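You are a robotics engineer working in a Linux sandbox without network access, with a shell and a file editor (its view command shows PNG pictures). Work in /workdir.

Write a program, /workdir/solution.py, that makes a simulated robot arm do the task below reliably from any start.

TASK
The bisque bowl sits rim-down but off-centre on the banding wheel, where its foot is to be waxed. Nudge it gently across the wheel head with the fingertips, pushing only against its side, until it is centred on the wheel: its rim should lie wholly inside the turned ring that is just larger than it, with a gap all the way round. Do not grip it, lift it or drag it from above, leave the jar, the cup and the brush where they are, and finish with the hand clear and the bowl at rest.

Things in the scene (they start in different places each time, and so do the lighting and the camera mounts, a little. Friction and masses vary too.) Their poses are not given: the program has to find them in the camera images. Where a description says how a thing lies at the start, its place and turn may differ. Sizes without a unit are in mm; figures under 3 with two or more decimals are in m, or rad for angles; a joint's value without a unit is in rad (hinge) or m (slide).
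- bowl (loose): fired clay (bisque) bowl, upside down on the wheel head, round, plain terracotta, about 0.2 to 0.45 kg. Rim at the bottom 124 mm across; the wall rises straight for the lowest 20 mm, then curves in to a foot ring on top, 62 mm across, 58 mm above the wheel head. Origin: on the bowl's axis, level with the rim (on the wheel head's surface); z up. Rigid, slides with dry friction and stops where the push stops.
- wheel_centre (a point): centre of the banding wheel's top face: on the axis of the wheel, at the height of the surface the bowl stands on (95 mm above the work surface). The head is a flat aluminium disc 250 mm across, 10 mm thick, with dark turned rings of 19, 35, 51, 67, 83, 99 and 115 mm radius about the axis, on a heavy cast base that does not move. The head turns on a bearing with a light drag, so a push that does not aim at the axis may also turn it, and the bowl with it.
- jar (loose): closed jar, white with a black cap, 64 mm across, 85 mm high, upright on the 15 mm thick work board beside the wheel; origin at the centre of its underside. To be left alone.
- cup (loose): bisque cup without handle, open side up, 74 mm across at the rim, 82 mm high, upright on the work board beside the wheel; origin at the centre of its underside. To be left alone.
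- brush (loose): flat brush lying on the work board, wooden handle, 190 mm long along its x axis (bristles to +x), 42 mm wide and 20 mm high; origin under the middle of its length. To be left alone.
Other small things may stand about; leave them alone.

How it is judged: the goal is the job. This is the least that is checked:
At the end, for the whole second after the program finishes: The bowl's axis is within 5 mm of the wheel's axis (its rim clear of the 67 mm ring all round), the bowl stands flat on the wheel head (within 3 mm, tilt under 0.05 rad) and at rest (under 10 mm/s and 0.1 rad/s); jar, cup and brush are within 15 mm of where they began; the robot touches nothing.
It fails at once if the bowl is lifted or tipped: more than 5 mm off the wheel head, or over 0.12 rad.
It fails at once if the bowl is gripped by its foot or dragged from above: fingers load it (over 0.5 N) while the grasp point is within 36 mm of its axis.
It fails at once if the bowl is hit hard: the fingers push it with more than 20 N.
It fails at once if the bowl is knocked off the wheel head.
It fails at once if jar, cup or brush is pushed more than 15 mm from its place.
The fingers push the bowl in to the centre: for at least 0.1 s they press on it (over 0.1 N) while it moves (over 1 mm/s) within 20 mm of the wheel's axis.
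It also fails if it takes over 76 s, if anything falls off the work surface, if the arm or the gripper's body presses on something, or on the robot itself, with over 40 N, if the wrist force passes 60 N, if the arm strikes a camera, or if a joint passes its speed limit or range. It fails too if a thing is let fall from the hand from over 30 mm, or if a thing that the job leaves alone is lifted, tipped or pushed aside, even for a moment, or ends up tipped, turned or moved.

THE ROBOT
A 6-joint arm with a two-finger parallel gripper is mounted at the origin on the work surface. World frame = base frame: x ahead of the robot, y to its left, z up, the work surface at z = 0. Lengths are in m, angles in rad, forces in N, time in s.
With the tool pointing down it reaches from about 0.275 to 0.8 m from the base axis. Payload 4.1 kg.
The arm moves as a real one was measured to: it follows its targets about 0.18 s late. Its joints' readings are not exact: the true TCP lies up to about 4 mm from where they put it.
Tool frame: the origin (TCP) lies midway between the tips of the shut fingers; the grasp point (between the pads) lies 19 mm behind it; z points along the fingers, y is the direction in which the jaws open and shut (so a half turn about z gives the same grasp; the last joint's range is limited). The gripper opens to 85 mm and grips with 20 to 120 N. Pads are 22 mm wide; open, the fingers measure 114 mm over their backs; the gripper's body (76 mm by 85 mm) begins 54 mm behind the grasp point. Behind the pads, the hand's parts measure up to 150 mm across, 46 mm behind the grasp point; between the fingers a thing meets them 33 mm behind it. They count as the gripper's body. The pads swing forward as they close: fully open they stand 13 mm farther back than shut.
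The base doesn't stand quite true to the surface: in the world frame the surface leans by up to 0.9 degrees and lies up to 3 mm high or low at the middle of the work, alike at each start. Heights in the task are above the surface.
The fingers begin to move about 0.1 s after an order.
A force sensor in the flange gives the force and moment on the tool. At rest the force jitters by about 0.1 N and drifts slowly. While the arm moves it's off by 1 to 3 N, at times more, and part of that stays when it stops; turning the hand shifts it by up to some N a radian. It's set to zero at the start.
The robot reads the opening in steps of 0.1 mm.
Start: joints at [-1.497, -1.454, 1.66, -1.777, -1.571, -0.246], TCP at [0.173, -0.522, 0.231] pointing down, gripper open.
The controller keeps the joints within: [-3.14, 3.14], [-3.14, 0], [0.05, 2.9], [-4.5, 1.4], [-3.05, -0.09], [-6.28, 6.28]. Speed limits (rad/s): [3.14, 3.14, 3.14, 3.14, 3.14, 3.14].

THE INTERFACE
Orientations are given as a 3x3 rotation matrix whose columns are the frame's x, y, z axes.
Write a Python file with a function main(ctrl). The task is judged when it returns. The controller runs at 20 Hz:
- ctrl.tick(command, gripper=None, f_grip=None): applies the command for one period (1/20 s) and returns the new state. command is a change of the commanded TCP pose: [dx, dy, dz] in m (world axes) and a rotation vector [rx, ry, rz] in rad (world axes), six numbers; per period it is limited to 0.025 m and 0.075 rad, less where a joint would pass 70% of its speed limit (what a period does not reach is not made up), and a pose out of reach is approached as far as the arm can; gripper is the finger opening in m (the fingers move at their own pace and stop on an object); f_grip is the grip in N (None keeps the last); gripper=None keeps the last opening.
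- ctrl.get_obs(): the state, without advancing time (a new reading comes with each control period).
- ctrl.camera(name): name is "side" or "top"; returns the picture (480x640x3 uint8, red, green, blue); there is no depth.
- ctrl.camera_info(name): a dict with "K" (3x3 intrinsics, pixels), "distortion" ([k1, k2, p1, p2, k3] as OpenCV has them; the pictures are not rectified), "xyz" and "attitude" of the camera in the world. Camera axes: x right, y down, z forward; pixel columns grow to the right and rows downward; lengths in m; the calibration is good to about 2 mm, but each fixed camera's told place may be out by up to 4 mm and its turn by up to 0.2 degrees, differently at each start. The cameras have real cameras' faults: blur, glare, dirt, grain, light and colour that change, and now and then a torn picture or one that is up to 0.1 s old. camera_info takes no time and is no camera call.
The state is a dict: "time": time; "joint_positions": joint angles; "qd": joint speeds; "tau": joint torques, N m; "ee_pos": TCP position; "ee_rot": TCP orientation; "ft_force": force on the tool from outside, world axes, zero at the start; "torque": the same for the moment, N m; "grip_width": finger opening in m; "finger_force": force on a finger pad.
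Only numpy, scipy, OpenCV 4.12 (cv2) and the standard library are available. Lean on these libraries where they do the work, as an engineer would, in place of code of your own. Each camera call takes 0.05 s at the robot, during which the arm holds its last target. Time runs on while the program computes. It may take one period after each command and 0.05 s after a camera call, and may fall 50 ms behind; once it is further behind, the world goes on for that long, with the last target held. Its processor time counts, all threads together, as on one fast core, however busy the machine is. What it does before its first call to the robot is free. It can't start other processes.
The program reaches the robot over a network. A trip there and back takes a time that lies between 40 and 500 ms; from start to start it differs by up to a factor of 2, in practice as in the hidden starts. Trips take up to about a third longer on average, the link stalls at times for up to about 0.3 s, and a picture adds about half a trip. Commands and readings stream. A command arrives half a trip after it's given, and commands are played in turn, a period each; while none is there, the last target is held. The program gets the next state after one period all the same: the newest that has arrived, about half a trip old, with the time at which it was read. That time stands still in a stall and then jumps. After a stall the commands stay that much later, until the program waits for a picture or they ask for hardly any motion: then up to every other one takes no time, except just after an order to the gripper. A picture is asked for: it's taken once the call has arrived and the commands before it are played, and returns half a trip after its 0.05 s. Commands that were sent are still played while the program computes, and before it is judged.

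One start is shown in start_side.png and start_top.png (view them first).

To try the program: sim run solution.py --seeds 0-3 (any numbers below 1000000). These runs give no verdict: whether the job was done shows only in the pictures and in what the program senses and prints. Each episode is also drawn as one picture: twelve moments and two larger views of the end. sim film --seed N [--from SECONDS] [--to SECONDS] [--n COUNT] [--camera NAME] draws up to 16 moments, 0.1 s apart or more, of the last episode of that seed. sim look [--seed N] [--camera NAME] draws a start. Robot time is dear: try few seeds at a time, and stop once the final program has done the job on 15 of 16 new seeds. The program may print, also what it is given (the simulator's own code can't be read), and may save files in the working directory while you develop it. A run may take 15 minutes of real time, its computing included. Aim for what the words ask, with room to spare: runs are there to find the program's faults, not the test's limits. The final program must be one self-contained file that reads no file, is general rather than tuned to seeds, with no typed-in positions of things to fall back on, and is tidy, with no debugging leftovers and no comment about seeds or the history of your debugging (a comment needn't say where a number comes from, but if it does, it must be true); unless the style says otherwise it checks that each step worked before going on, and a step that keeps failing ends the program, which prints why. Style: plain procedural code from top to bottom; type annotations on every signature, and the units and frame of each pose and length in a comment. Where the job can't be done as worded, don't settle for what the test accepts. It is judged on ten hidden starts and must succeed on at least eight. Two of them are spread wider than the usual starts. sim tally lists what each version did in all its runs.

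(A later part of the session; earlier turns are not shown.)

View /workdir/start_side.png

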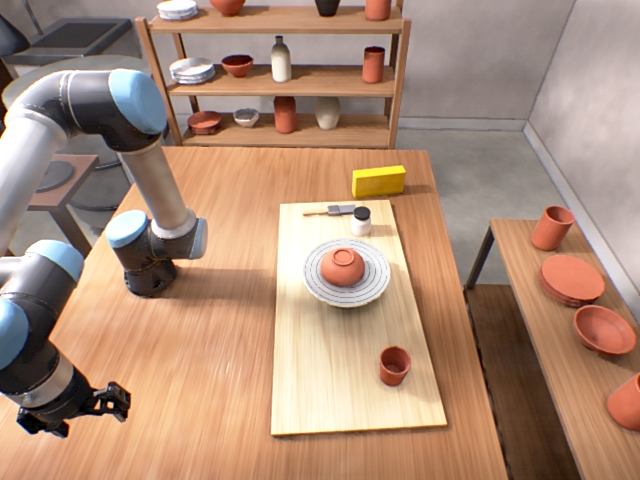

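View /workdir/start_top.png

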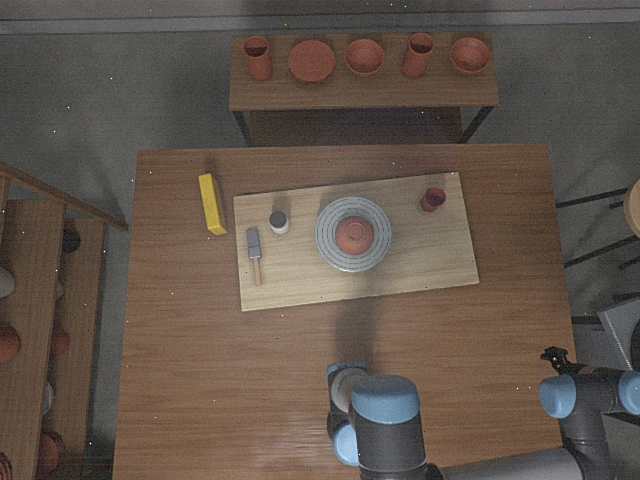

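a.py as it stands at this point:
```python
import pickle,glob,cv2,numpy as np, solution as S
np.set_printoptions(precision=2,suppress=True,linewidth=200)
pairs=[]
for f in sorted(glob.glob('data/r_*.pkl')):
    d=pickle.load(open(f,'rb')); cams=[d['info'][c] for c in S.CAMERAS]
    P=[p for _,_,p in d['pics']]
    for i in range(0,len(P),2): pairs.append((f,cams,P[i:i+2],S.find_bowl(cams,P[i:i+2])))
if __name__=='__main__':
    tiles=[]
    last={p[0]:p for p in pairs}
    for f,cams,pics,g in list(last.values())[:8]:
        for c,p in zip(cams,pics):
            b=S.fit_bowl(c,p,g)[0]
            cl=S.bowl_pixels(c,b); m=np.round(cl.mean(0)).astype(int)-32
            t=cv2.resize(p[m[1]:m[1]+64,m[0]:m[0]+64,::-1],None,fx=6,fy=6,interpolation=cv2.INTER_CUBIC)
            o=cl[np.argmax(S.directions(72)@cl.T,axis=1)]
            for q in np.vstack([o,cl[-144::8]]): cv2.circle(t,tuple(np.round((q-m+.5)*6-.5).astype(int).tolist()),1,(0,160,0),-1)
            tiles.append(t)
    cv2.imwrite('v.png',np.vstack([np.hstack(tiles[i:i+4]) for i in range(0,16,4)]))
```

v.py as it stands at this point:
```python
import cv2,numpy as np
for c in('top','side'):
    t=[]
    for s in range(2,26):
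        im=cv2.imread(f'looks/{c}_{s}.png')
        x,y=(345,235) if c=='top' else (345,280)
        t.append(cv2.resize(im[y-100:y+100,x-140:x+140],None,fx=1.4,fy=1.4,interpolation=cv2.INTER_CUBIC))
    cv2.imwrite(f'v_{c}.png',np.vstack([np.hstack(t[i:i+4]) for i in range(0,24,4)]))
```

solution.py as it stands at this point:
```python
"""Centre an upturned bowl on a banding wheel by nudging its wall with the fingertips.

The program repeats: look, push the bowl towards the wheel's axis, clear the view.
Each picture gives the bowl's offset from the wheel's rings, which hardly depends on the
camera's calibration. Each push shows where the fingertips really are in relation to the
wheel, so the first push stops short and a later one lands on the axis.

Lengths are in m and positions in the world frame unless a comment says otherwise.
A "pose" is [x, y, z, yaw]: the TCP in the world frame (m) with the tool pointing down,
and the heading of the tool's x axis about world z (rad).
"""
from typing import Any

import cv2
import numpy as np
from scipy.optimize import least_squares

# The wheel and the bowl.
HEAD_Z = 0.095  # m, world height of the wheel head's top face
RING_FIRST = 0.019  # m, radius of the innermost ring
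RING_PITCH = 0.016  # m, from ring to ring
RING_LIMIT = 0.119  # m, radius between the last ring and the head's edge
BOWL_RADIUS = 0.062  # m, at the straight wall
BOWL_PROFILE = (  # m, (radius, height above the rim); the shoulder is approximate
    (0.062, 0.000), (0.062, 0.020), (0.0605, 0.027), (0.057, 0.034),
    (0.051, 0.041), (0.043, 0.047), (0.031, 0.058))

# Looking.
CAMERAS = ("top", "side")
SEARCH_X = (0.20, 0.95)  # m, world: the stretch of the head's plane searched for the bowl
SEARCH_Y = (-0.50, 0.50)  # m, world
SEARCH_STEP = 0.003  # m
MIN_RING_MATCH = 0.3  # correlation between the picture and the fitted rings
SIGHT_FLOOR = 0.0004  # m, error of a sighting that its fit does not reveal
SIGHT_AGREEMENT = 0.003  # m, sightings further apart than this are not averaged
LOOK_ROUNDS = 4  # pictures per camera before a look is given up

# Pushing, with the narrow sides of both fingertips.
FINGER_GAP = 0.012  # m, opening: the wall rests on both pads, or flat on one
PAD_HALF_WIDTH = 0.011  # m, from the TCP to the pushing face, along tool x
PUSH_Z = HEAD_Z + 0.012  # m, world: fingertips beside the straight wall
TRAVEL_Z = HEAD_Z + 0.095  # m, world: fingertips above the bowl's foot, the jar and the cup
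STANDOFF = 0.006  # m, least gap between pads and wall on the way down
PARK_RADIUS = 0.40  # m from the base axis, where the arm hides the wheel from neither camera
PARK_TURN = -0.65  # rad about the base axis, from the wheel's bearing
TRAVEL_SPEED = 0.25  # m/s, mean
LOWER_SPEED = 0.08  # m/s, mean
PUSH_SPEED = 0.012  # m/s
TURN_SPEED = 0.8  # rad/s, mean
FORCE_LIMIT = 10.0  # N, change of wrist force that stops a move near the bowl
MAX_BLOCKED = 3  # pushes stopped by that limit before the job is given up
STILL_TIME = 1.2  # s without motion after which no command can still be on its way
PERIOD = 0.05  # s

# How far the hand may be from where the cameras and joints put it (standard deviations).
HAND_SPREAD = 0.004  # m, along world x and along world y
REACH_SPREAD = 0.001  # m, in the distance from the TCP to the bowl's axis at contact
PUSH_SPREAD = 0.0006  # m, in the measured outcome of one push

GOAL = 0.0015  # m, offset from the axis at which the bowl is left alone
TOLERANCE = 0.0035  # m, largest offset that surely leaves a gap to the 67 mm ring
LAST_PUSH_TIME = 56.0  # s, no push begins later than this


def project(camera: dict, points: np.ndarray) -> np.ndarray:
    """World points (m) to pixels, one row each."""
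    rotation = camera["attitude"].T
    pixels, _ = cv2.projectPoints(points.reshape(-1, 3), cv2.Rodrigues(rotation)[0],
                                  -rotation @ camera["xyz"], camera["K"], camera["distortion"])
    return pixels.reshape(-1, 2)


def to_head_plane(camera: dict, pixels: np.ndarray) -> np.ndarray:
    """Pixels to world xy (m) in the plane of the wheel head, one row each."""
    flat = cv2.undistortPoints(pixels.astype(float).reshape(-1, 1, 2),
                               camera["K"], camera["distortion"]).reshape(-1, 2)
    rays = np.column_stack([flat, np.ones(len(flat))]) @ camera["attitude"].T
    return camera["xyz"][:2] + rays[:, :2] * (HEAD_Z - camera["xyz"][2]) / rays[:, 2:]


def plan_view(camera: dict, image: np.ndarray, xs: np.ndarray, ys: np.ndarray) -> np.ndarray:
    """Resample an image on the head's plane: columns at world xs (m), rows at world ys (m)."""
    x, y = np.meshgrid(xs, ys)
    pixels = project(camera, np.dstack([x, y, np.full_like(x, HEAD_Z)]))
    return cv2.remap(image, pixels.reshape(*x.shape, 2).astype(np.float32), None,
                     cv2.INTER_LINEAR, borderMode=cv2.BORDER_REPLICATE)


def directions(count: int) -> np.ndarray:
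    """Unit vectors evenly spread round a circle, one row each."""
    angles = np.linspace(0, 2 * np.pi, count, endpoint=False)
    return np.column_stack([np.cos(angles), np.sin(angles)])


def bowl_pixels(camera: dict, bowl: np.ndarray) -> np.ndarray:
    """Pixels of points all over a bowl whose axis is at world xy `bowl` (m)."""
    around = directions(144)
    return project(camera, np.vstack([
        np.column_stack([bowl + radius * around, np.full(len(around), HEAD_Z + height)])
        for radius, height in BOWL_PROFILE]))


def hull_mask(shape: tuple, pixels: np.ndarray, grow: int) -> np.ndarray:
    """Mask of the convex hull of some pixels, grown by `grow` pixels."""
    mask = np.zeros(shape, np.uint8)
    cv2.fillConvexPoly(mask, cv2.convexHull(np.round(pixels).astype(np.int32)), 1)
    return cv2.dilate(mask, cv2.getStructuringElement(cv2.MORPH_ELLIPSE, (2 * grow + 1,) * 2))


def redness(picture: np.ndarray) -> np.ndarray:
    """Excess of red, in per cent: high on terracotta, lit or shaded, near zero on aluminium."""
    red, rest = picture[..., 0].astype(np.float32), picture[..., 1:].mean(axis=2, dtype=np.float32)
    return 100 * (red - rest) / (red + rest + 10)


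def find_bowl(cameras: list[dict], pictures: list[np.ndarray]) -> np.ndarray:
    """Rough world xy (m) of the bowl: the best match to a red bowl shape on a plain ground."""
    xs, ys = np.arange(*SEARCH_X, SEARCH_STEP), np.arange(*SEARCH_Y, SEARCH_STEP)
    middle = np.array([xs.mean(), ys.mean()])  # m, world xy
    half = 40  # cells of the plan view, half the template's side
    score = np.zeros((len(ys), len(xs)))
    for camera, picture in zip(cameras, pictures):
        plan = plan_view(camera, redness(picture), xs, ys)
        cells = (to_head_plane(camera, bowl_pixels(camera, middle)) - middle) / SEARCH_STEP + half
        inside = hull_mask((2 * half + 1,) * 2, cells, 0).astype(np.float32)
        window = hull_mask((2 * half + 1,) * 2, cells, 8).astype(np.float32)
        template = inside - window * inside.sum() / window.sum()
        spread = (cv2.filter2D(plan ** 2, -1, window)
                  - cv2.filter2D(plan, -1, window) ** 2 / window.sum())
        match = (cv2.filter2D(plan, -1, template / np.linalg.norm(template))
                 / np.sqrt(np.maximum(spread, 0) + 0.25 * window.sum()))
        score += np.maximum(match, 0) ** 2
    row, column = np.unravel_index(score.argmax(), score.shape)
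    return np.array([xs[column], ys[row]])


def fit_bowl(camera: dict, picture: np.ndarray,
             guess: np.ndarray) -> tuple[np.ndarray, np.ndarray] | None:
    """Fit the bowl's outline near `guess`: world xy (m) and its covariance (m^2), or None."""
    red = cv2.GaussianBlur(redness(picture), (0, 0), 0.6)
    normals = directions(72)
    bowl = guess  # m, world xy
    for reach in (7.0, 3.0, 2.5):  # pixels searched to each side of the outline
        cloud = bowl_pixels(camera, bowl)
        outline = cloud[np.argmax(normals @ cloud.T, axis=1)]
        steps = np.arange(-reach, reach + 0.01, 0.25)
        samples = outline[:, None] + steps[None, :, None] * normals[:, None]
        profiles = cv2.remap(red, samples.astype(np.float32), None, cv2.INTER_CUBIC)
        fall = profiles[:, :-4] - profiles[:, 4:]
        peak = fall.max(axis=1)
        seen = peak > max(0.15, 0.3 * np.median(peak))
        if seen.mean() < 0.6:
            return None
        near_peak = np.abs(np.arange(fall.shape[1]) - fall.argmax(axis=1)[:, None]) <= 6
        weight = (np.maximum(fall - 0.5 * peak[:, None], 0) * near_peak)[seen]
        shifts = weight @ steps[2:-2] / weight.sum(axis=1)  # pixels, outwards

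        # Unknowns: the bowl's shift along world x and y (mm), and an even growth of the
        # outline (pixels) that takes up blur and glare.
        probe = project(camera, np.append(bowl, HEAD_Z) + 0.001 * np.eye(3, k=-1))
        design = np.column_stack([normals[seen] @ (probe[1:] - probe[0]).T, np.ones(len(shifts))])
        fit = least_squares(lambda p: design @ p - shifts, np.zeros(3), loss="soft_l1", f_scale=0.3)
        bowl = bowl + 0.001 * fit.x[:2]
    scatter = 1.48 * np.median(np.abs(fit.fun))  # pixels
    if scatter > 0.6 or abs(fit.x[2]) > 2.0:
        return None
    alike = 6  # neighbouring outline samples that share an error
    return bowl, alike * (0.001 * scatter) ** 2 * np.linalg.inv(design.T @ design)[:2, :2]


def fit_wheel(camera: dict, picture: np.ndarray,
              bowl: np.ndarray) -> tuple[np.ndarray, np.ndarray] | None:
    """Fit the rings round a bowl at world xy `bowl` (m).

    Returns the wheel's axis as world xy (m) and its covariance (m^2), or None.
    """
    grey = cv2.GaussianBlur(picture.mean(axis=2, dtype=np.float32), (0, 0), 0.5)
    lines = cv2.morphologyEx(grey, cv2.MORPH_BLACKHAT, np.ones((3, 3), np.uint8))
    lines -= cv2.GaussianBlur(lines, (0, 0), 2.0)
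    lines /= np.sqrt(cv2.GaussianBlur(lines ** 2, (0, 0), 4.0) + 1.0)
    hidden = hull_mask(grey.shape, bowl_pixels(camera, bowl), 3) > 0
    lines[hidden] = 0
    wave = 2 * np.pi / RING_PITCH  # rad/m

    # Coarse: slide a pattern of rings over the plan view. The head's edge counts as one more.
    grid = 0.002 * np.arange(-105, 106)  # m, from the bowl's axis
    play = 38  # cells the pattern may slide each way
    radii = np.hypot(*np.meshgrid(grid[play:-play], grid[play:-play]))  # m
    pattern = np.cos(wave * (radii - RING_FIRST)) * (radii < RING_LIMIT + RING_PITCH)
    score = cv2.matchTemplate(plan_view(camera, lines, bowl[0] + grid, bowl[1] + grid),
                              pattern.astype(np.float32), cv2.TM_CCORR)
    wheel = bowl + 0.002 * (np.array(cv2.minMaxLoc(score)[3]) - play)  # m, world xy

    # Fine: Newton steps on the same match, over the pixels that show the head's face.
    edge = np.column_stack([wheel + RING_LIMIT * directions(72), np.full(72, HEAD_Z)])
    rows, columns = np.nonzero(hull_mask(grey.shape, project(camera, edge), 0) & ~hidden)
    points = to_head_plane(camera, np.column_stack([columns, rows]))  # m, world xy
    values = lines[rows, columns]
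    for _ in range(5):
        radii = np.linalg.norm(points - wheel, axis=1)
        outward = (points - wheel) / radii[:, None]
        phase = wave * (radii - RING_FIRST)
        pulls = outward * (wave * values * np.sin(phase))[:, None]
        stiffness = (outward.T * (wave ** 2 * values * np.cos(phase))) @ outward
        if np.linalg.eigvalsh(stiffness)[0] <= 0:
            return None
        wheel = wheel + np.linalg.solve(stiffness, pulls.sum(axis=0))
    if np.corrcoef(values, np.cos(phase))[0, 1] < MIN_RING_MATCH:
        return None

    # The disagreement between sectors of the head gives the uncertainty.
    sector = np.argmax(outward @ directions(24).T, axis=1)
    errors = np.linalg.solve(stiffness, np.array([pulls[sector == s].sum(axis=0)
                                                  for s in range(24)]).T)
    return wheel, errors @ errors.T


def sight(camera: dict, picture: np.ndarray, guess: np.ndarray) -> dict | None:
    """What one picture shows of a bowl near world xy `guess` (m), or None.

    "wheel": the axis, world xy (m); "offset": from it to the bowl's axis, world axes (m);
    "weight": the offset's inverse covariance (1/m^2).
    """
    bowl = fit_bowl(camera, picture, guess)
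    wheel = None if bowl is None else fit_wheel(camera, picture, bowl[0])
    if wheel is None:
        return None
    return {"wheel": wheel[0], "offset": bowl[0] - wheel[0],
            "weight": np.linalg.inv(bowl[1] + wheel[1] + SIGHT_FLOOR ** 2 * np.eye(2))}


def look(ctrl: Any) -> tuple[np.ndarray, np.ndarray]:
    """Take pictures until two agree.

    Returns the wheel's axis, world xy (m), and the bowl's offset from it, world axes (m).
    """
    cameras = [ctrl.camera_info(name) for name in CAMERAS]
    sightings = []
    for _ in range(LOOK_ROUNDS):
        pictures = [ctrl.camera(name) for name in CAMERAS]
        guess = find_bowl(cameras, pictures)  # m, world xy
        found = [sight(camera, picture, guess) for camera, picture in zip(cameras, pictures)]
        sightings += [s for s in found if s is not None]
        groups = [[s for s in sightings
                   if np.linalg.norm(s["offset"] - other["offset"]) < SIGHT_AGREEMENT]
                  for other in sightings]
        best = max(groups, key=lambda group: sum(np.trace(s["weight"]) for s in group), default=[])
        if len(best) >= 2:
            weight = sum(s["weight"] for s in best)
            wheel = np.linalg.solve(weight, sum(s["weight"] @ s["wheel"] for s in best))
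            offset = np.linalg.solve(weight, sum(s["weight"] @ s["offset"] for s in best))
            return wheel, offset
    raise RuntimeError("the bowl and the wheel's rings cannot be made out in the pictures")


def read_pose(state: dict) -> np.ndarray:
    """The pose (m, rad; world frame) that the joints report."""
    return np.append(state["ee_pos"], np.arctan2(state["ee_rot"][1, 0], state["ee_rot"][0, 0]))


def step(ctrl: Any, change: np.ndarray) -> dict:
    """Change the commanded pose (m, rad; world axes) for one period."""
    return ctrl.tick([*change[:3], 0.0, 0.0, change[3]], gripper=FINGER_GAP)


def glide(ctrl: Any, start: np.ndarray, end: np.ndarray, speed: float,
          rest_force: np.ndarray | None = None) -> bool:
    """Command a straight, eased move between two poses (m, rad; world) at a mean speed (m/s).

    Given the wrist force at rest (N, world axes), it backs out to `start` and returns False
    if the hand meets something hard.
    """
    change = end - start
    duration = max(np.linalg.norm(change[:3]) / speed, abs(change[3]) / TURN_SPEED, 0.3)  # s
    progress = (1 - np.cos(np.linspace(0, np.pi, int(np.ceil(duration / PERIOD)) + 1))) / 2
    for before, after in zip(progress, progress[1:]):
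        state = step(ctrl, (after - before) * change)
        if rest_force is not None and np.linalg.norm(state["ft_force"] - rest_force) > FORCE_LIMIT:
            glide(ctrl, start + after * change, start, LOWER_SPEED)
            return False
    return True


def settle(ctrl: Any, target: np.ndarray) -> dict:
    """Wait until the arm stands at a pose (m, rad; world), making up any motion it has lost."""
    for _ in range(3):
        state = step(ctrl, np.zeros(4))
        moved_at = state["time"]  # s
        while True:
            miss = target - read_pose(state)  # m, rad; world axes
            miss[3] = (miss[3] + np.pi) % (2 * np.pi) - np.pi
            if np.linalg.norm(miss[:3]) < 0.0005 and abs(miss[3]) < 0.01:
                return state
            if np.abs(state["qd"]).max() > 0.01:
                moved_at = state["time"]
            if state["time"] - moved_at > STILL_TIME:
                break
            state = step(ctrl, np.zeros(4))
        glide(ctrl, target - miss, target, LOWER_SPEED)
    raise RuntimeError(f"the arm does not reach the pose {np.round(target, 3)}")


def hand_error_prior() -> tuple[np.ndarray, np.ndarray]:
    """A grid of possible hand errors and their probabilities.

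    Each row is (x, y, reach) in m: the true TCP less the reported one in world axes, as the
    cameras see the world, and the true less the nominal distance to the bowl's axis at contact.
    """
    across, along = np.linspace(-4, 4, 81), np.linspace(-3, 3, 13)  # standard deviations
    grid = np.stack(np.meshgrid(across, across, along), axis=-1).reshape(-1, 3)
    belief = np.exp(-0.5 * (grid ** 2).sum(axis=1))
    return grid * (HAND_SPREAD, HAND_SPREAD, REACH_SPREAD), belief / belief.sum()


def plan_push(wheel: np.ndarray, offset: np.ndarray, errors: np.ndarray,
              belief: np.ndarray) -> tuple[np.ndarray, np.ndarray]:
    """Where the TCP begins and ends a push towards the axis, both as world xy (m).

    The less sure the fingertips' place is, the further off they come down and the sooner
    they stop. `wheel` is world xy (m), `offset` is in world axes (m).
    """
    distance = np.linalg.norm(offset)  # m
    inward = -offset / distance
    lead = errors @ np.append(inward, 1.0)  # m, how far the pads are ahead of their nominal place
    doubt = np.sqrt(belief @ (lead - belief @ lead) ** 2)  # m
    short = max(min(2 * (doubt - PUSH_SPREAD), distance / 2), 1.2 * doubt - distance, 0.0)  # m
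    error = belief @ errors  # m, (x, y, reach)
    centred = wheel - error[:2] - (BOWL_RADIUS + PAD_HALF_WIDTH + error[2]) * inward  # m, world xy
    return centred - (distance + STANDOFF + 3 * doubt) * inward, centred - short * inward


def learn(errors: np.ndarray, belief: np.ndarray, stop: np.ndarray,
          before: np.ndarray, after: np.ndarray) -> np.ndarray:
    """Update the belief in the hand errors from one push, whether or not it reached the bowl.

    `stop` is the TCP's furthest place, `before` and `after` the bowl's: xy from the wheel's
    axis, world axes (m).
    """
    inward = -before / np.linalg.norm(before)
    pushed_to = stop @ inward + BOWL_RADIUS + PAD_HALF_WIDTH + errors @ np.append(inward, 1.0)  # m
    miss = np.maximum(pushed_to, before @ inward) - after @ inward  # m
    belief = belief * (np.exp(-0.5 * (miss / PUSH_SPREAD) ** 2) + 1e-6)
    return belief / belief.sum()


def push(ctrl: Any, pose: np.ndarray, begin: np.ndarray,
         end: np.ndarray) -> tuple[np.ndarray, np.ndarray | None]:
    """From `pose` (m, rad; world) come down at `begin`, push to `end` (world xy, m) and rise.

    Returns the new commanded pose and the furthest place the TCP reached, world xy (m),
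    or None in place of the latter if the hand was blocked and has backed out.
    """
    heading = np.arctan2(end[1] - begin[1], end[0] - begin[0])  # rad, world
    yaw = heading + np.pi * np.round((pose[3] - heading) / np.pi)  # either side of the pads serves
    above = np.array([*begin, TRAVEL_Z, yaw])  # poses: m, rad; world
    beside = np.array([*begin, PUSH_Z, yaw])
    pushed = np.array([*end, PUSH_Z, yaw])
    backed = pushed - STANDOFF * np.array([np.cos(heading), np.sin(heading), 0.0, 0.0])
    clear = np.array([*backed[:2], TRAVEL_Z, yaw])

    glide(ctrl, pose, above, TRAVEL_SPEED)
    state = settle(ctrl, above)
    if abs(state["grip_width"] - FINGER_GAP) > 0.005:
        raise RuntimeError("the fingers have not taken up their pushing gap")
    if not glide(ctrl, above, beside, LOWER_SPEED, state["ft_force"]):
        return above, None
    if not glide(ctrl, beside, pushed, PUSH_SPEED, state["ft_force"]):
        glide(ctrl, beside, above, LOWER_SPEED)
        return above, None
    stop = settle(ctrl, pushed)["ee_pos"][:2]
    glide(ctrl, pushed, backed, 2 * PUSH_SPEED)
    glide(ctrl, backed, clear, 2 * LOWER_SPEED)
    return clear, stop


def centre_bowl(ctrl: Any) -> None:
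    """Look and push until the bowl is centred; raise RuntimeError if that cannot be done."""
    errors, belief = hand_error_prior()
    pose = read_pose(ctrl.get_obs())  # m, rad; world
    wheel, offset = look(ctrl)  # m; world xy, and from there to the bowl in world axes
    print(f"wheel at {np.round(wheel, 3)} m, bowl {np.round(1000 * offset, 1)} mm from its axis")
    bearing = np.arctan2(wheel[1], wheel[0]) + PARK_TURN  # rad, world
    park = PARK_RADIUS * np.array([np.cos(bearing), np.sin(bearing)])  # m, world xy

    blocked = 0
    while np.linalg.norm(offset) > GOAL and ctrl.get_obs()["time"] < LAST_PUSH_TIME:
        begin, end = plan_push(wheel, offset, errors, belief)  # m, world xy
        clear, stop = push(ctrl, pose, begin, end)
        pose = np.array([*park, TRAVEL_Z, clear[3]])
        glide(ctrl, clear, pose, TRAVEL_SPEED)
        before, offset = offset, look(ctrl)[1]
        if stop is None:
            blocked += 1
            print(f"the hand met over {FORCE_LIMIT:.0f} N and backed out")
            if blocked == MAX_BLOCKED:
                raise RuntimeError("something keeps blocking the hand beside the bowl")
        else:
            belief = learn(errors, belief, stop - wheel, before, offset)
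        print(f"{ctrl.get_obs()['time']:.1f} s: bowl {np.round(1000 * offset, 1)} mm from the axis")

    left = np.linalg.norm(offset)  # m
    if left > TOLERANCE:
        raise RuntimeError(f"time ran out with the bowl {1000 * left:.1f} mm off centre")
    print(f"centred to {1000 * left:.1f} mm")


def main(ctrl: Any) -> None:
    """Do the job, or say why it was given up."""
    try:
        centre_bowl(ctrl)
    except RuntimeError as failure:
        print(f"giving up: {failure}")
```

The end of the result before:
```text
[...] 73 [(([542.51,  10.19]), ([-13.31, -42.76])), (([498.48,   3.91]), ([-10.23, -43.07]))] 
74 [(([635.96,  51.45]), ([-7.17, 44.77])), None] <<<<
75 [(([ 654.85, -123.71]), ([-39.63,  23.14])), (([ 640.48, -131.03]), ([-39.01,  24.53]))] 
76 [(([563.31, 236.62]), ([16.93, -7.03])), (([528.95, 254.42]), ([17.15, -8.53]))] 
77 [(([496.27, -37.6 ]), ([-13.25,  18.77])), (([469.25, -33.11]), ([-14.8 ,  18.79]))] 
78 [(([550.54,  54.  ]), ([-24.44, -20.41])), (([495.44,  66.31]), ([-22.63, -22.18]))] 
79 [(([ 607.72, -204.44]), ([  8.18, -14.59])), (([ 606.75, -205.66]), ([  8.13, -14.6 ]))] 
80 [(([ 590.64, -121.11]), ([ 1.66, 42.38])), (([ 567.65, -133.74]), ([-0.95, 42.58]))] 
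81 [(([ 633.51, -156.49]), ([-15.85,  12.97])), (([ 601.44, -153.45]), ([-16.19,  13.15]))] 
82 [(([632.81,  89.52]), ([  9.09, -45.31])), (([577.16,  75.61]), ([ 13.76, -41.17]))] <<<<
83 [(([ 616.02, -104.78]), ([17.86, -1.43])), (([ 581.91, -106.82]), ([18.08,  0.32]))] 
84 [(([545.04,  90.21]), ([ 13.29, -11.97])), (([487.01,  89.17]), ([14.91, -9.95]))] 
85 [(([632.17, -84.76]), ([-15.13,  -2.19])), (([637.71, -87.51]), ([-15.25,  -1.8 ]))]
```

```bash
cd /workdir; cat solution.py tail.py > dev.py; for s in 63 82; do sim run dev.py --seeds $s | grep -v drawn | sed 's/array//g'; done
python3 - <<'E'
import pickle,glob,numpy as np,cv2
for f in sorted(glob.glob('data/r_*.pkl')):
    d=pickle.load(open(f,'rb')); L=[o for _,o in d['log']]
    P=np.array([o['ee_pos'] for o in L]);F=np.array([o['ft_force'] for o in L])
    low=P[:,2]<0.185; idx=np.flatnonzero(np.diff(low.astype(int)))
    out=[]
    for a,b in zip(idx[::2],idx[1::2]):
        if a<10: continue
        seg=np.arange(a,b); k=seg[P[seg,2]<0.108][-1]; m=seg[P[seg,2]<0.16][-1]
        out.append('dF %.1f zmin %.1f drift@160 %.1f'%(np.linalg.norm(F[a:k]-F[a-5],axis=1).max(),P[seg,2].min()*1e3,np.linalg.norm(P[m,:2]-P[k,:2])*1e3))
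    print(f,out)
cv2.imwrite('v.png',np.hstack([cv2.resize(cv2.imread(f'looks/side_{s}.png')[170:370,230:430],None,fx=2,fy=2) for s in (63,82,26,74)]))
E
```

View /workdir/v.png

```text
seed 63: ran (24.88 s, 0.32 s of it while the program computed)
  peaks (forces smoothed over 0.04 s; joint_speed as a share of its limit): {'wrist_N': 1.46, 'joint_speed': 0.26}
  printed:
        (([530.2,  91.2]), ([ 24.34, -11.08]), ([0.44, 0.44]))
        (([530.8, 103.6]), ([ 24.65, -12.74]), ([0.58, 0.8 ]))
    wheel at [0.53  0.094] m, bowl [ 24.5 -11.5] mm from its axis
        (([530. ,  91.2]), ([ 4.37, -1.78]), ([0.44, 0.44]))
        (([531.1, 103.4]), ([ 4.04, -2.8 ]), ([0.53, 0.77]))
        hand [-2.2  1.1  0.2] [2.  3.7 1. ]
    14.1 s: bowl [ 4.2 -2. ] mm from the axis
        (([530. ,  91.1]), ([0.83, 0.27]), ([0.43, 0.43]))
        (([531.2, 103.2]), ([-0.17, -0.5 ]), ([0.61, 0.85]))
        hand [-2.3  1.1  0.2] [2.  3.6 1. ]
    23.3 s: bowl [0.5 0.1] mm from the axis
    centred to 0.5 mm
1 run
seed 82: ran (27.51 s, 0.4 s of it while the program computed)
  peaks (forces smoothed over 0.04 s; joint_speed as a share of its limit): {'wrist_N': 2.03, 'joint_speed': 0.26}
  printed:
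        (([606.6,  85.3]), ([ 10.82, -44.63]), ([0.45, 0.45]))
        (([613.1,  96.8]), ([ 11.23, -45.36]), ([0.61, 0.77]))
    wheel at [0.608 0.088] m, bowl [ 11.  -44.8] mm from its axis
        (([606.5,  85.2]), ([ 0.67, -4.26]), ([0.44, 0.44]))
        (([612.8,  94.4]), ([ 0.97, -1.63]), ([0.59, 0.72]))
        hand [-0.8  3.4  0.2] [3.9 1.4 1. ]
    15.4 s: bowl [ 0.7 -3.6] mm from the axis
        (([606.5,  85.1]), ([ 0.35, -0.96]), ([0.46, 0.46]))
        (([612.8,  94.2]), ([0.04, 2.08]), ([0.56, 0.67]))
        (([606.5,  85.1]), ([ 0.35, -0.95]), ([0.46, 0.46]))
        (([612.8,  94.3]), ([0.05, 2.23]), ([0.58, 0.7 ]))
        hand [-1.3  3.   0.2] [3.8 1.3 1. ]
    25.8 s: bowl [ 0.4 -1. ] mm from the axis
    centred to 1.0 mm
1 run
data/r_1320174.pkl ['dF 1.9 zmin 107.0 drift@160 1.8']
data/r_1321696.pkl ['dF 2.2 zmin 107.0 drift@160 1.6', 'dF 2.4 zmin 107.0 drift@160 1.5']
data/r_1326119.pkl ['dF 2.2 zmin 107.0 drift@160 1.4', 'dF 1.8 zmin 107.0 drift@160 1.4']
data/r_1332180.pkl ['dF 2.2 zmin 107.0 drift@160 0.7', 'dF 1.7 zmin 106.9 drift@160 0.6', 'dF 1.5 zmin 107.0 drift@160 0.6']
data/r_1335965.pkl ['dF 2.1 zmin 107.0 drift@160 1.0', 'dF 1.6 zmin 107.0 drift@160 1.2', 'dF 1.3 zmin 107.0 drift@160 1.4']
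data/r_1337396.pkl ['dF 2.5 zmin 107.0 drift@160 1.0', 'dF 2.1 zmin 107.0 drift@160 0.8']
data/r_1341346.pkl ['dF 2.5 zmin 107.0 drift@160 1.6', 'dF 1.5 zmin 107.0 drift@160 1.7']
data/r_1345056.pkl ['dF 1.6 zmin 107.0 drift@160 1.1', 'dF 1.7 zmin 107.0 drift@160 1.0']
data/r_1346796.pkl ['dF 2.7 zmin 106.9 drift@160 1.1', 'dF 2.1 zmin 106.9 drift@160 1.4']
data/r_1354077.pkl ['dF 2.6 zmin 107.0 drift@160 1.6', 'dF 2.0 zmin 107.0 drift@160 0.8']
```

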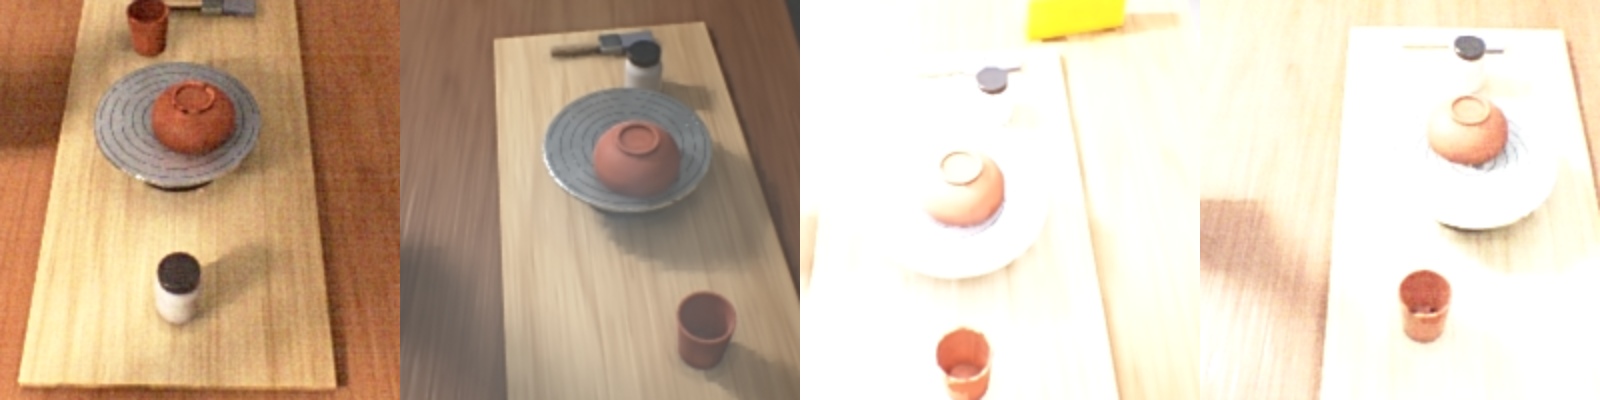

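```bash
cd /workdir; cp solution.py s_old.py; python3 - <<'E'
s=open('solution.py').read()
a=s.index("    for _ in range(5):\n        radii"); b=s.index("    if np.corrcoef")
s=s[:a]+'''    scale = 1.0  # true over apparent size, which takes up an error in the camera's height
    for _ in range(6):
        radii = np.linalg.norm(points - wheel, axis=1)
        outward = (points - wheel) / radii[:, None]
        phase = wave * (scale * radii - RING_FIRST)
        slopes = wave * np.column_stack([scale * outward, -radii])
        pulls = slopes * (values * np.sin(phase))[:, None]
        stiffness = (slopes.T * (values * np.cos(phase))) @ slopes
        if np.linalg.eigvalsh(stiffness)[0] <= 0:
            return None
        change = np.linalg.solve(stiffness, pulls.sum(axis=0))
        wheel, scale = wheel + change[:2], scale + change[2]
'''+s[b:]
s=s.replace("if np.corrcoef(values, np.cos(phase))[0, 1] < MIN_RING_MATCH:","if np.corrcoef(values, np.cos(phase))[0, 1] < MIN_RING_MATCH or abs(scale - 1) > 0.04:")
s=s.replace("for s in range(24)]).T)","for s in range(24)]).T)[:2]")
open('solution.py','w').write(s)
E
cat > d.py <<'E'
from a import *
import s_old
for M in (s_old,S):
    D=[];N=0
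    for f,cams,pics,g in pairs:
        r=[M.sight(c,p,g) for c,p in zip(cams,pics)]
        N+=sum(x is None for x in r)
        if None in r: continue
        D.append((r[1]['offset']-r[0]['offset'])*1e3)
        if '1326119' in f or '1341346' in f: print(f,[x['wheel']*1e3 for x in r],[x['offset']*1e3 for x in r])
    D=np.array(D);print(N,D.mean(0),D.std(0),abs(D).max(0))
    n=[0,0]
    for s in range(2,86):
        for i,c in enumerate(S.CAMERAS):
            p=cv2.imread(f'looks/{c}_{s}.png')[...,::-1].copy()
            n[i]+=M.sight(cams[i],p,M.find_bowl([cams[i]],[p])) is None
    print('stills rejected',n)
E
python3 d.py | sed 's/array//g'
```

```text
data/r_1326119.pkl [([530.17,  91.19]), ([530.81, 103.61])] [([ 24.34, -11.08]), ([ 24.65, -12.74])]
data/r_1326119.pkl [([530.02,  91.16]), ([531.1, 103.4])] [([ 4.37, -1.78]), ([ 4.04, -2.8 ])]
data/r_1326119.pkl [([530.  ,  91.13]), ([531.21, 103.25])] [([0.83, 0.27]), ([-0.17, -0.5 ])]
data/r_1341346.pkl [([606.61,  85.27]), ([613.14,  96.78])] [([ 10.82, -44.63]), ([ 11.23, -45.36])]
data/r_1341346.pkl [([606.47,  85.18]), ([612.78,  94.35])] [([ 0.67, -4.26]), ([ 0.97, -1.63])]
data/r_1341346.pkl [([606.46,  85.07]), ([612.83,  94.24])] [([ 0.35, -0.96]), ([0.04, 2.08])]
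data/r_1341346.pkl [([606.46,  85.08]), ([612.81,  94.27])] [([ 0.35, -0.95]), ([0.05, 2.23])]
6 [-0.35  0.29] [0.47 1.18] [1.12 3.18]
stills rejected [3, 13]
data/r_1326119.pkl [([530.14,  91.2 ]), ([531.26, 103.79])] [([ 24.37, -11.09]), ([ 24.19, -12.92])]
data/r_1326119.pkl [([530.02,  91.16]), ([531.26, 104.06])] [([ 4.37, -1.78]), ([ 3.89, -3.45])]
data/r_1326119.pkl [([530.  ,  91.13]), ([531.26, 103.82])] [([0.83, 0.27]), ([-0.23, -1.08])]
data/r_1341346.pkl [([606.62,  85.24]), ([613.59,  95.97])] [([ 10.8, -44.6]), ([ 10.78, -44.56])]
data/r_1341346.pkl [([606.47,  85.18]), ([613.21,  95.61])] [([ 0.67, -4.27]), ([ 0.54, -2.89])]
data/r_1341346.pkl [([606.47,  85.07]), ([613.23,  95.55])] [([ 0.34, -0.96]), ([-0.36,  0.77])]
data/r_1341346.pkl [([606.47,  85.09]), ([613.22,  95.58])] [([ 0.35, -0.95]), ([-0.35,  0.93])]
6 [-0.48 -0.02] [0.41 0.89] [1.11 1.88]
stills rejected [20, 51]
```

```bash
cd /workdir; cat > e.py <<'E'
from a import *
import copy
src=open('solution.py').read()
src=src.replace("""[0] <= 0:
            return None""","""[0] <= 0:
            WHY.append('pd%d'%_);return None""").replace("""> 0.04:
        return None""","""> 0.04:
        WHY.append('q%.2f s%.3f'%(np.corrcoef(values, np.cos(phase))[0, 1],scale));return None
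    SC.append(scale)""")
G={'WHY':[],'SC':[]};exec(src,G)
for f,cs,pics,g in pairs:
    for c,p in zip(cs,pics): G['sight'](c,p,g)
print('real scales',np.min(G['SC']),np.max(G['SC']),G['WHY'])
print([ (c['xyz'][2].round(3)) for _,cs,_,_ in pairs[::3] for c in cs])
for i,c in enumerate(S.CAMERAS):
    G['WHY'].clear();G['SC'].clear()
    for s in range(2,86):
        p=cv2.imread(f'looks/{c}_{s}.png')[...,::-1].copy()
        G['sight'](cams[i],p,S.find_bowl([cams[i]],[p]))
    print(c,G['WHY'],np.percentile(G['SC'],[0,10,50,90,100])*100)
E
python3 e.py
```

```text
real scales 0.9837519126717622 1.0073427320799067 ['pd1', 'pd1', 'pd1', 'pd0', 'pd1', 'pd2']
[np.float64(1.32), np.float64(0.934), np.float64(1.322), np.float64(0.914), np.float64(1.326), np.float64(0.933), np.float64(1.332), np.float64(0.933), np.float64(1.336), np.float64(0.926), np.float64(1.336), np.float64(0.926), np.float64(1.337), np.float64(0.925), np.float64(1.341), np.float64(0.922), np.float64(1.345), np.float64(0.93), np.float64(1.345), np.float64(0.93), np.float64(1.347), np.float64(0.947), np.float64(1.354), np.float64(0.955)]
top ['pd2', 'pd1', 'pd3', 'pd3', 'pd0', 'pd1', 'pd1', 'pd1', 'pd0', 'pd0', 'pd0', 'pd0', 'pd1', 'pd0', 'pd2', 'pd2', 'pd1', 'pd0', 'pd0', 'pd2'] [ 97.71  98.06  99.13 100.13 100.92]
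side ['pd0', 'pd0', 'pd1', 'pd1', 'pd0', 'pd1', 'pd0', 'pd1', 'pd0', 'pd0', 'pd0', 'pd0', 'pd1', 'pd1', 'pd1', 'pd1', 'pd1', 'pd1', 'pd0', 'pd1', 'pd1', 'pd0', 'pd2', 'pd2', 'pd0', 'pd1', 'pd0', 'pd0', 'pd0', 'pd1', 'pd0', 'pd1', 'pd0', 'pd1', 'pd0', 'pd0', 'pd0', 'pd1', 'pd0', 'pd0', 'pd0', 'pd0', 'pd2', 'pd1', 'pd0', 'pd0', 'pd0', 'pd0', 'pd0', 'q0.28 s1.012'] [ 97.71  98.03  98.82 100.25 101.23]
```

```bash
cd /workdir; python3 - <<'E'
s=open('solution.py').read()
def rep(a,b):
    global s
    assert s.count(a)==1,a
    s=s.replace(a,b)
rep('''        stiffness = (slopes.T * (values * np.cos(phase))) @ slopes
        if np.linalg.eigvalsh(stiffness)[0] <= 0:
            return None
        change = np.linalg.solve(stiffness, pulls.sum(axis=0))
''','''        change = np.linalg.lstsq((slopes.T * np.abs(values)) @ slopes, pulls.sum(axis=0))[0]
''')
rep("for _ in range(6):","for _ in range(20):")
rep('''    if np.corrcoef(values, np.cos(phase))[0, 1] < MIN_RING_MATCH or abs(scale - 1) > 0.04:
''','''    stiffness = (slopes.T * (values * np.cos(phase))) @ slopes
    if (np.linalg.eigvalsh(stiffness)[0] <= 0 or abs(scale - 1) > 0.04
            or np.corrcoef(values, np.cos(phase))[0, 1] < MIN_RING_MATCH):
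''')
rep("    # Fine: Newton steps on the same match, over the pixels that show the head's face.\n","    # Fine: climb the same match over the pixels that show the head's face. The steps use an\n    # upper bound of its curvature, so they cannot overshoot.\n")
rep("    lines[hidden] = 0\n","    lines[hidden] = 0\n")
rep("    lines = cv2.morphologyEx(","    # Thin dark lines, evened out so that lit and shaded parts count alike.\n    lines = cv2.morphologyEx(")
open('solution.py','w').write(s)
E
python3 d.py | sed 's/array//g' | tail -9; python3 -c "import numpy; print(numpy.__version__)"
```

```text
data/r_1326119.pkl [([530.14,  91.2 ]), ([531.26, 103.79])] [([ 24.37, -11.09]), ([ 24.19, -12.92])]
data/r_1326119.pkl [([530.02,  91.16]), ([531.26, 104.06])] [([ 4.37, -1.78]), ([ 3.89, -3.45])]
data/r_1326119.pkl [([530.  ,  91.13]), ([531.26, 103.82])] [([0.83, 0.27]), ([-0.23, -1.08])]
data/r_1341346.pkl [([606.62,  85.24]), ([613.59,  95.97])] [([ 10.8, -44.6]), ([ 10.78, -44.56])]
data/r_1341346.pkl [([606.47,  85.18]), ([613.21,  95.61])] [([ 0.67, -4.27]), ([ 0.54, -2.89])]
data/r_1341346.pkl [([606.47,  85.07]), ([613.23,  95.55])] [([ 0.34, -0.96]), ([-0.36,  0.77])]
data/r_1341346.pkl [([606.47,  85.09]), ([613.22,  95.58])] [([ 0.35, -0.95]), ([-0.35,  0.93])]
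6 [-0.48 -0.02] [0.41 0.89] [1.11 1.88]
stills rejected [1, 12]
2.3.5
```

```bash
cd /workdir; sim run solution.py --seeds 1000-1005
```

```text
seed 1000: ran (22.03 s, 0.36 s of it while the program computed)
  peaks (forces smoothed over 0.04 s; joint_speed as a share of its limit): {'wrist_N': 2.23, 'joint_speed': 0.41}
  printed:
    wheel at [0.518 0.116] m, bowl [3.1 8.8] mm from its axis
    12.0 s: bowl [1.  3.7] mm from the axis
    20.6 s: bowl [0.3 0.4] mm from the axis
    centred to 0.5 mm
seed 1001: ran (21.77 s, 0.34 s of it while the program computed)
  peaks (forces smoothed over 0.04 s; joint_speed as a share of its limit): {'wrist_N': 1.57, 'joint_speed': 0.52}
  printed:
    wheel at [ 0.448 -0.166] m, bowl [-28.4 -13.9] mm from its axis
    12.3 s: bowl [-10.   -3.7] mm from the axis
    20.3 s: bowl [-0.8  0. ] mm from the axis
    centred to 0.8 mm
seed 1002: ran (38.5 s, 0.59 s of it while the program computed)
  peaks (forces smoothed over 0.04 s; joint_speed as a share of its limit): {'wrist_N': 1.37, 'joint_speed': 0.6}
  printed:
    wheel at [ 0.49  -0.125] m, bowl [-33.7 -27.3] mm from its axis
    13.1 s: bowl [-6.9 -7.7] mm from the axis
    21.4 s: bowl [-0.8 -1.5] mm from the axis
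    29.3 s: bowl [-0.8 -1.3] mm from the axis
    37.0 s: bowl [-0.3 -0.7] mm from the axis
    centred to 0.8 mm
seed 1003: ran (32.69 s, 0.46 s of it while the program computed)
  peaks (forces smoothed over 0.04 s; joint_speed as a share of its limit): {'wrist_N': 1.16, 'joint_speed': 0.48}
  printed:
    wheel at [0.469 0.048] m, bowl [33.  31.3] mm from its axis
    14.4 s: bowl [1.8 3. ] mm from the axis
    22.9 s: bowl [1.2 2. ] mm from the axis
    31.2 s: bowl [0.2 0.4] mm from the axis
    centred to 0.4 mm
seed 1004: ran (22.42 s, 0.35 s of it while the program computed)
  peaks (forces smoothed over 0.04 s; joint_speed as a share of its limit): {'wrist_N': 1.4, 'joint_speed': 0.3}
  printed:
    wheel at [ 0.535 -0.147] m, bowl [-22.3   4.7] mm from its axis
    12.1 s: bowl [-9.   1.5] mm from the axis
    20.9 s: bowl [-0.6 -0.2] mm from the axis
    centred to 0.6 mm
seed 1005: ran (23.65 s, 0.34 s of it while the program computed)
  peaks (forces smoothed over 0.04 s; joint_speed as a share of its limit): {'wrist_N': 1.12, 'joint_speed': 0.3}
  printed:
    wheel at [0.538 0.223] m, bowl [10.9  0.5] mm from its axis
    13.2 s: bowl [ 2.4 -0.4] mm from the axis
    22.1 s: bowl [ 0.8 -0.1] mm from the axis
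    centred to 0.8 mm
seed 1000 drawn, picture: /workdir/pics/film_18_1000.png
seed 1001 drawn, picture: /workdir/pics/film_18_1001.png
seed 1002 drawn, picture: /workdir/pics/film_18_1002.png
seed 1003 drawn, picture: /workdir/pics/film_18_1003.png
seed 1004 drawn, picture: /workdir/pics/film_18_1004.png
seed 1005 drawn, picture: /workdir/pics/film_18_1005.png
6 run
```

```bash
cd /workdir; sim run solution.py --seeds 1006-1010 | grep -v drawn; sim run solution.py --seeds 1011-1015 | grep -v drawn; sim tally; python3 - <<'E'
import cv2,glob,numpy as np
t=[]
for s in range(1000,1016):
    im=cv2.imread(glob.glob(f'pics/film_*_{s}.png')[0])[675:,:600]
    g=im.astype(int); m=((g.min(2)>150)&(g.max(2)-g.min(2)<22)).astype(np.float32)
    k=np.zeros((71,71),np.float32);cv2.circle(k,(35,35),33,1,-1);cv2.circle(k,(35,35),18,-1,-1)
    x,y=cv2.minMaxLoc(cv2.filter2D(m,-1,k)[120:320,180:460])[3];x+=180;y+=120
    c=cv2.resize(im[y-42:y+42,x-42:x+42],(390,390),interpolation=cv2.INTER_CUBIC);cv2.putText(c,str(s),(5,22),0,.7,(0,0,0),2);t.append(c)
cv2.imwrite('v.png',np.vstack([np.hstack(t[i:i+4]) for i in range(0,16,4)]))
E
```

View /workdir/v.png

```text
seed 1006: ran (20.42 s, 0.35 s of it while the program computed)
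  peaks (forces smoothed over 0.04 s; joint_speed as a share of its limit): {'wrist_N': 1.3, 'joint_speed': 0.3}
  printed:
    wheel at [ 0.485 -0.085] m, bowl [-16.3  -4.4] mm from its axis
    10.9 s: bowl [-9.4 -2.3] mm from the axis
    18.9 s: bowl [-0.3 -0. ] mm from the axis
    centred to 0.3 mm
seed 1007: ran (13.9 s, 0.23 s of it while the program computed)
  peaks (forces smoothed over 0.04 s; joint_speed as a share of its limit): {'wrist_N': 1.35, 'joint_speed': 0.42}
  printed:
    wheel at [0.461 0.001] m, bowl [ 6.4 17.7] mm from its axis
    12.4 s: bowl [-0.4  0.9] mm from the axis
    centred to 1.0 mm
seed 1008: ran (30.24 s, 0.45 s of it while the program computed)
  peaks (forces smoothed over 0.04 s; joint_speed as a share of its limit): {'wrist_N': 2.29, 'joint_speed': 0.28}
  printed:
    wheel at [0.53  0.034] m, bowl [ 3.6 -8.4] mm from its axis
    11.9 s: bowl [ 3.4 -7.5] mm from the axis
    20.6 s: bowl [ 0.7 -2. ] mm from the axis
    28.6 s: bowl [ 0.4 -0.2] mm from the axis
    centred to 0.5 mm
seed 1009: ran (22.12 s, 0.44 s of it while the program computed)
  peaks (forces smoothed over 0.04 s; joint_speed as a share of its limit): {'wrist_N': 1.29, 'joint_speed': 0.29}
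  printed:
    wheel at [ 0.582 -0.034] m, bowl [-20.9  -4.6] mm from its axis
    12.4 s: bowl [-8.9 -2.5] mm from the axis
    20.6 s: bowl [-0.3 -0.4] mm from the axis
    centred to 0.5 mm
seed 1010: ran (27.97 s, 0.43 s of it while the program computed)
  peaks (forces smoothed over 0.04 s; joint_speed as a share of its limit): {'wrist_N': 1.22, 'joint_speed': 0.31}
  printed:
    wheel at [ 0.461 -0.078] m, bowl [-9.5  3.2] mm from its axis
    10.7 s: bowl [-9.3  3.2] mm from the axis
    18.9 s: bowl [-2.7  0.6] mm from the axis
    26.5 s: bowl [-1.   0.2] mm from the axis
    centred to 1.0 mm
5 run
seed 1011: ran (23.42 s, 0.35 s of it while the program computed)
  peaks (forces smoothed over 0.04 s; joint_speed as a share of its limit): {'wrist_N': 1.23, 'joint_speed': 0.33}
  printed:
    wheel at [0.538 0.051] m, bowl [-45.2   8.3] mm from its axis
    13.8 s: bowl [-7.5  1.8] mm from the axis
    22.0 s: bowl [0.2 0.5] mm from the axis
    centred to 0.5 mm
seed 1012: ran (24.63 s, 0.37 s of it while the program computed)
  peaks (forces smoothed over 0.04 s; joint_speed as a share of its limit): {'wrist_N': 1.51, 'joint_speed': 0.43}
  printed:
    wheel at [ 0.661 -0.003] m, bowl [-25.3 -39.9] mm from its axis
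    14.4 s: bowl [-4.4 -5.7] mm from the axis
    23.1 s: bowl [-0.2  0. ] mm from the axis
    centred to 0.2 mm
seed 1013: ran (15.69 s, 0.25 s of it while the program computed)
  peaks (forces smoothed over 0.04 s; joint_speed as a share of its limit): {'wrist_N': 1.45, 'joint_speed': 0.47}
  printed:
    wheel at [ 0.639 -0.116] m, bowl [37.2 18.2] mm from its axis
    14.2 s: bowl [1.3 0.3] mm from the axis
    centred to 1.4 mm
seed 1014: ran (26.42 s, 0.56 s of it while the program computed)
  peaks (forces smoothed over 0.04 s; joint_speed as a share of its limit): {'wrist_N': 1.06, 'joint_speed': 0.32}
  printed:
    wheel at [ 0.489 -0.067] m, bowl [24.7  6.6] mm from its axis
    14.6 s: bowl [4.8 0.3] mm from the axis
    24.9 s: bowl [ 1.4 -0.3] mm from the axis
    centred to 1.4 mm
seed 1015: ran (24.79 s, 0.34 s of it while the program computed)
  peaks (forces smoothed over 0.04 s; joint_speed as a share of its limit): {'wrist_N': 2.23, 'joint_speed': 0.44}
  printed:
    wheel at [0.492 0.083] m, bowl [13.4 23.4] mm from its axis
    14.1 s: bowl [3.2 5.7] mm from the axis
    23.3 s: bowl [0.6 0.8] mm from the axis
    centred to 1.0 mm
5 run
version 1, probe.py: 2 runs, on seeds 0-1; peak wrist force 0 N, highest fall 0 mm, largest shift of a thing to be left alone 0 mm
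version 2, dev.py: 8 runs, on seeds 0-1,6,11,18,21-22,24; peak wrist force 2 N, highest fall 0 mm, largest shift of a thing to be left alone 0 mm
version 3, dev.py: 2 runs, on seeds 63,82; peak wrist force 2 N, highest fall 0 mm, largest shift of a thing to be left alone 0 mm
version 4, solution.py as it stands: 16 runs, on seeds 1000-1015; peak wrist force 2 N, highest fall 0 mm, largest shift of a thing to be left alone 0 mm
```

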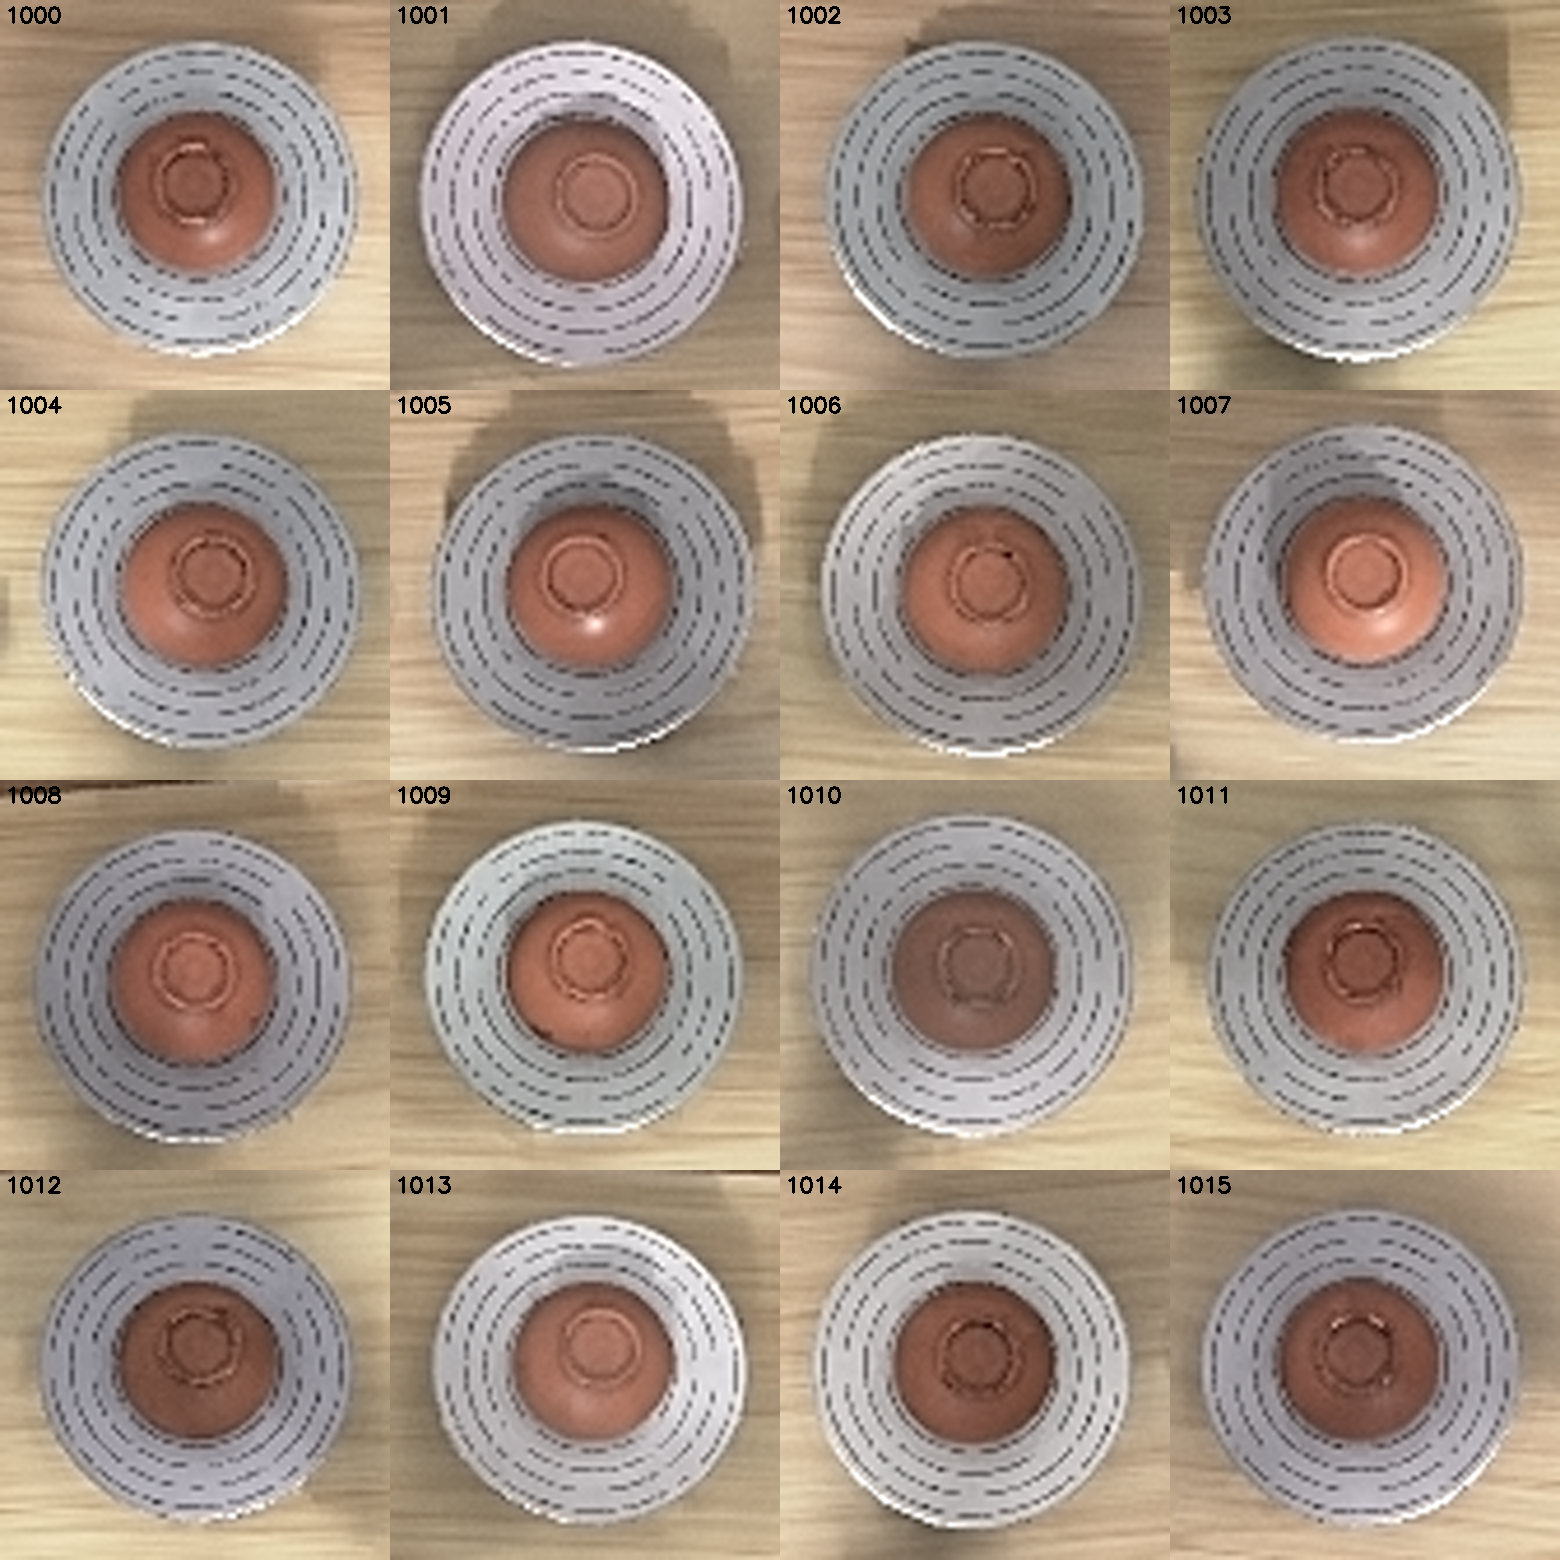

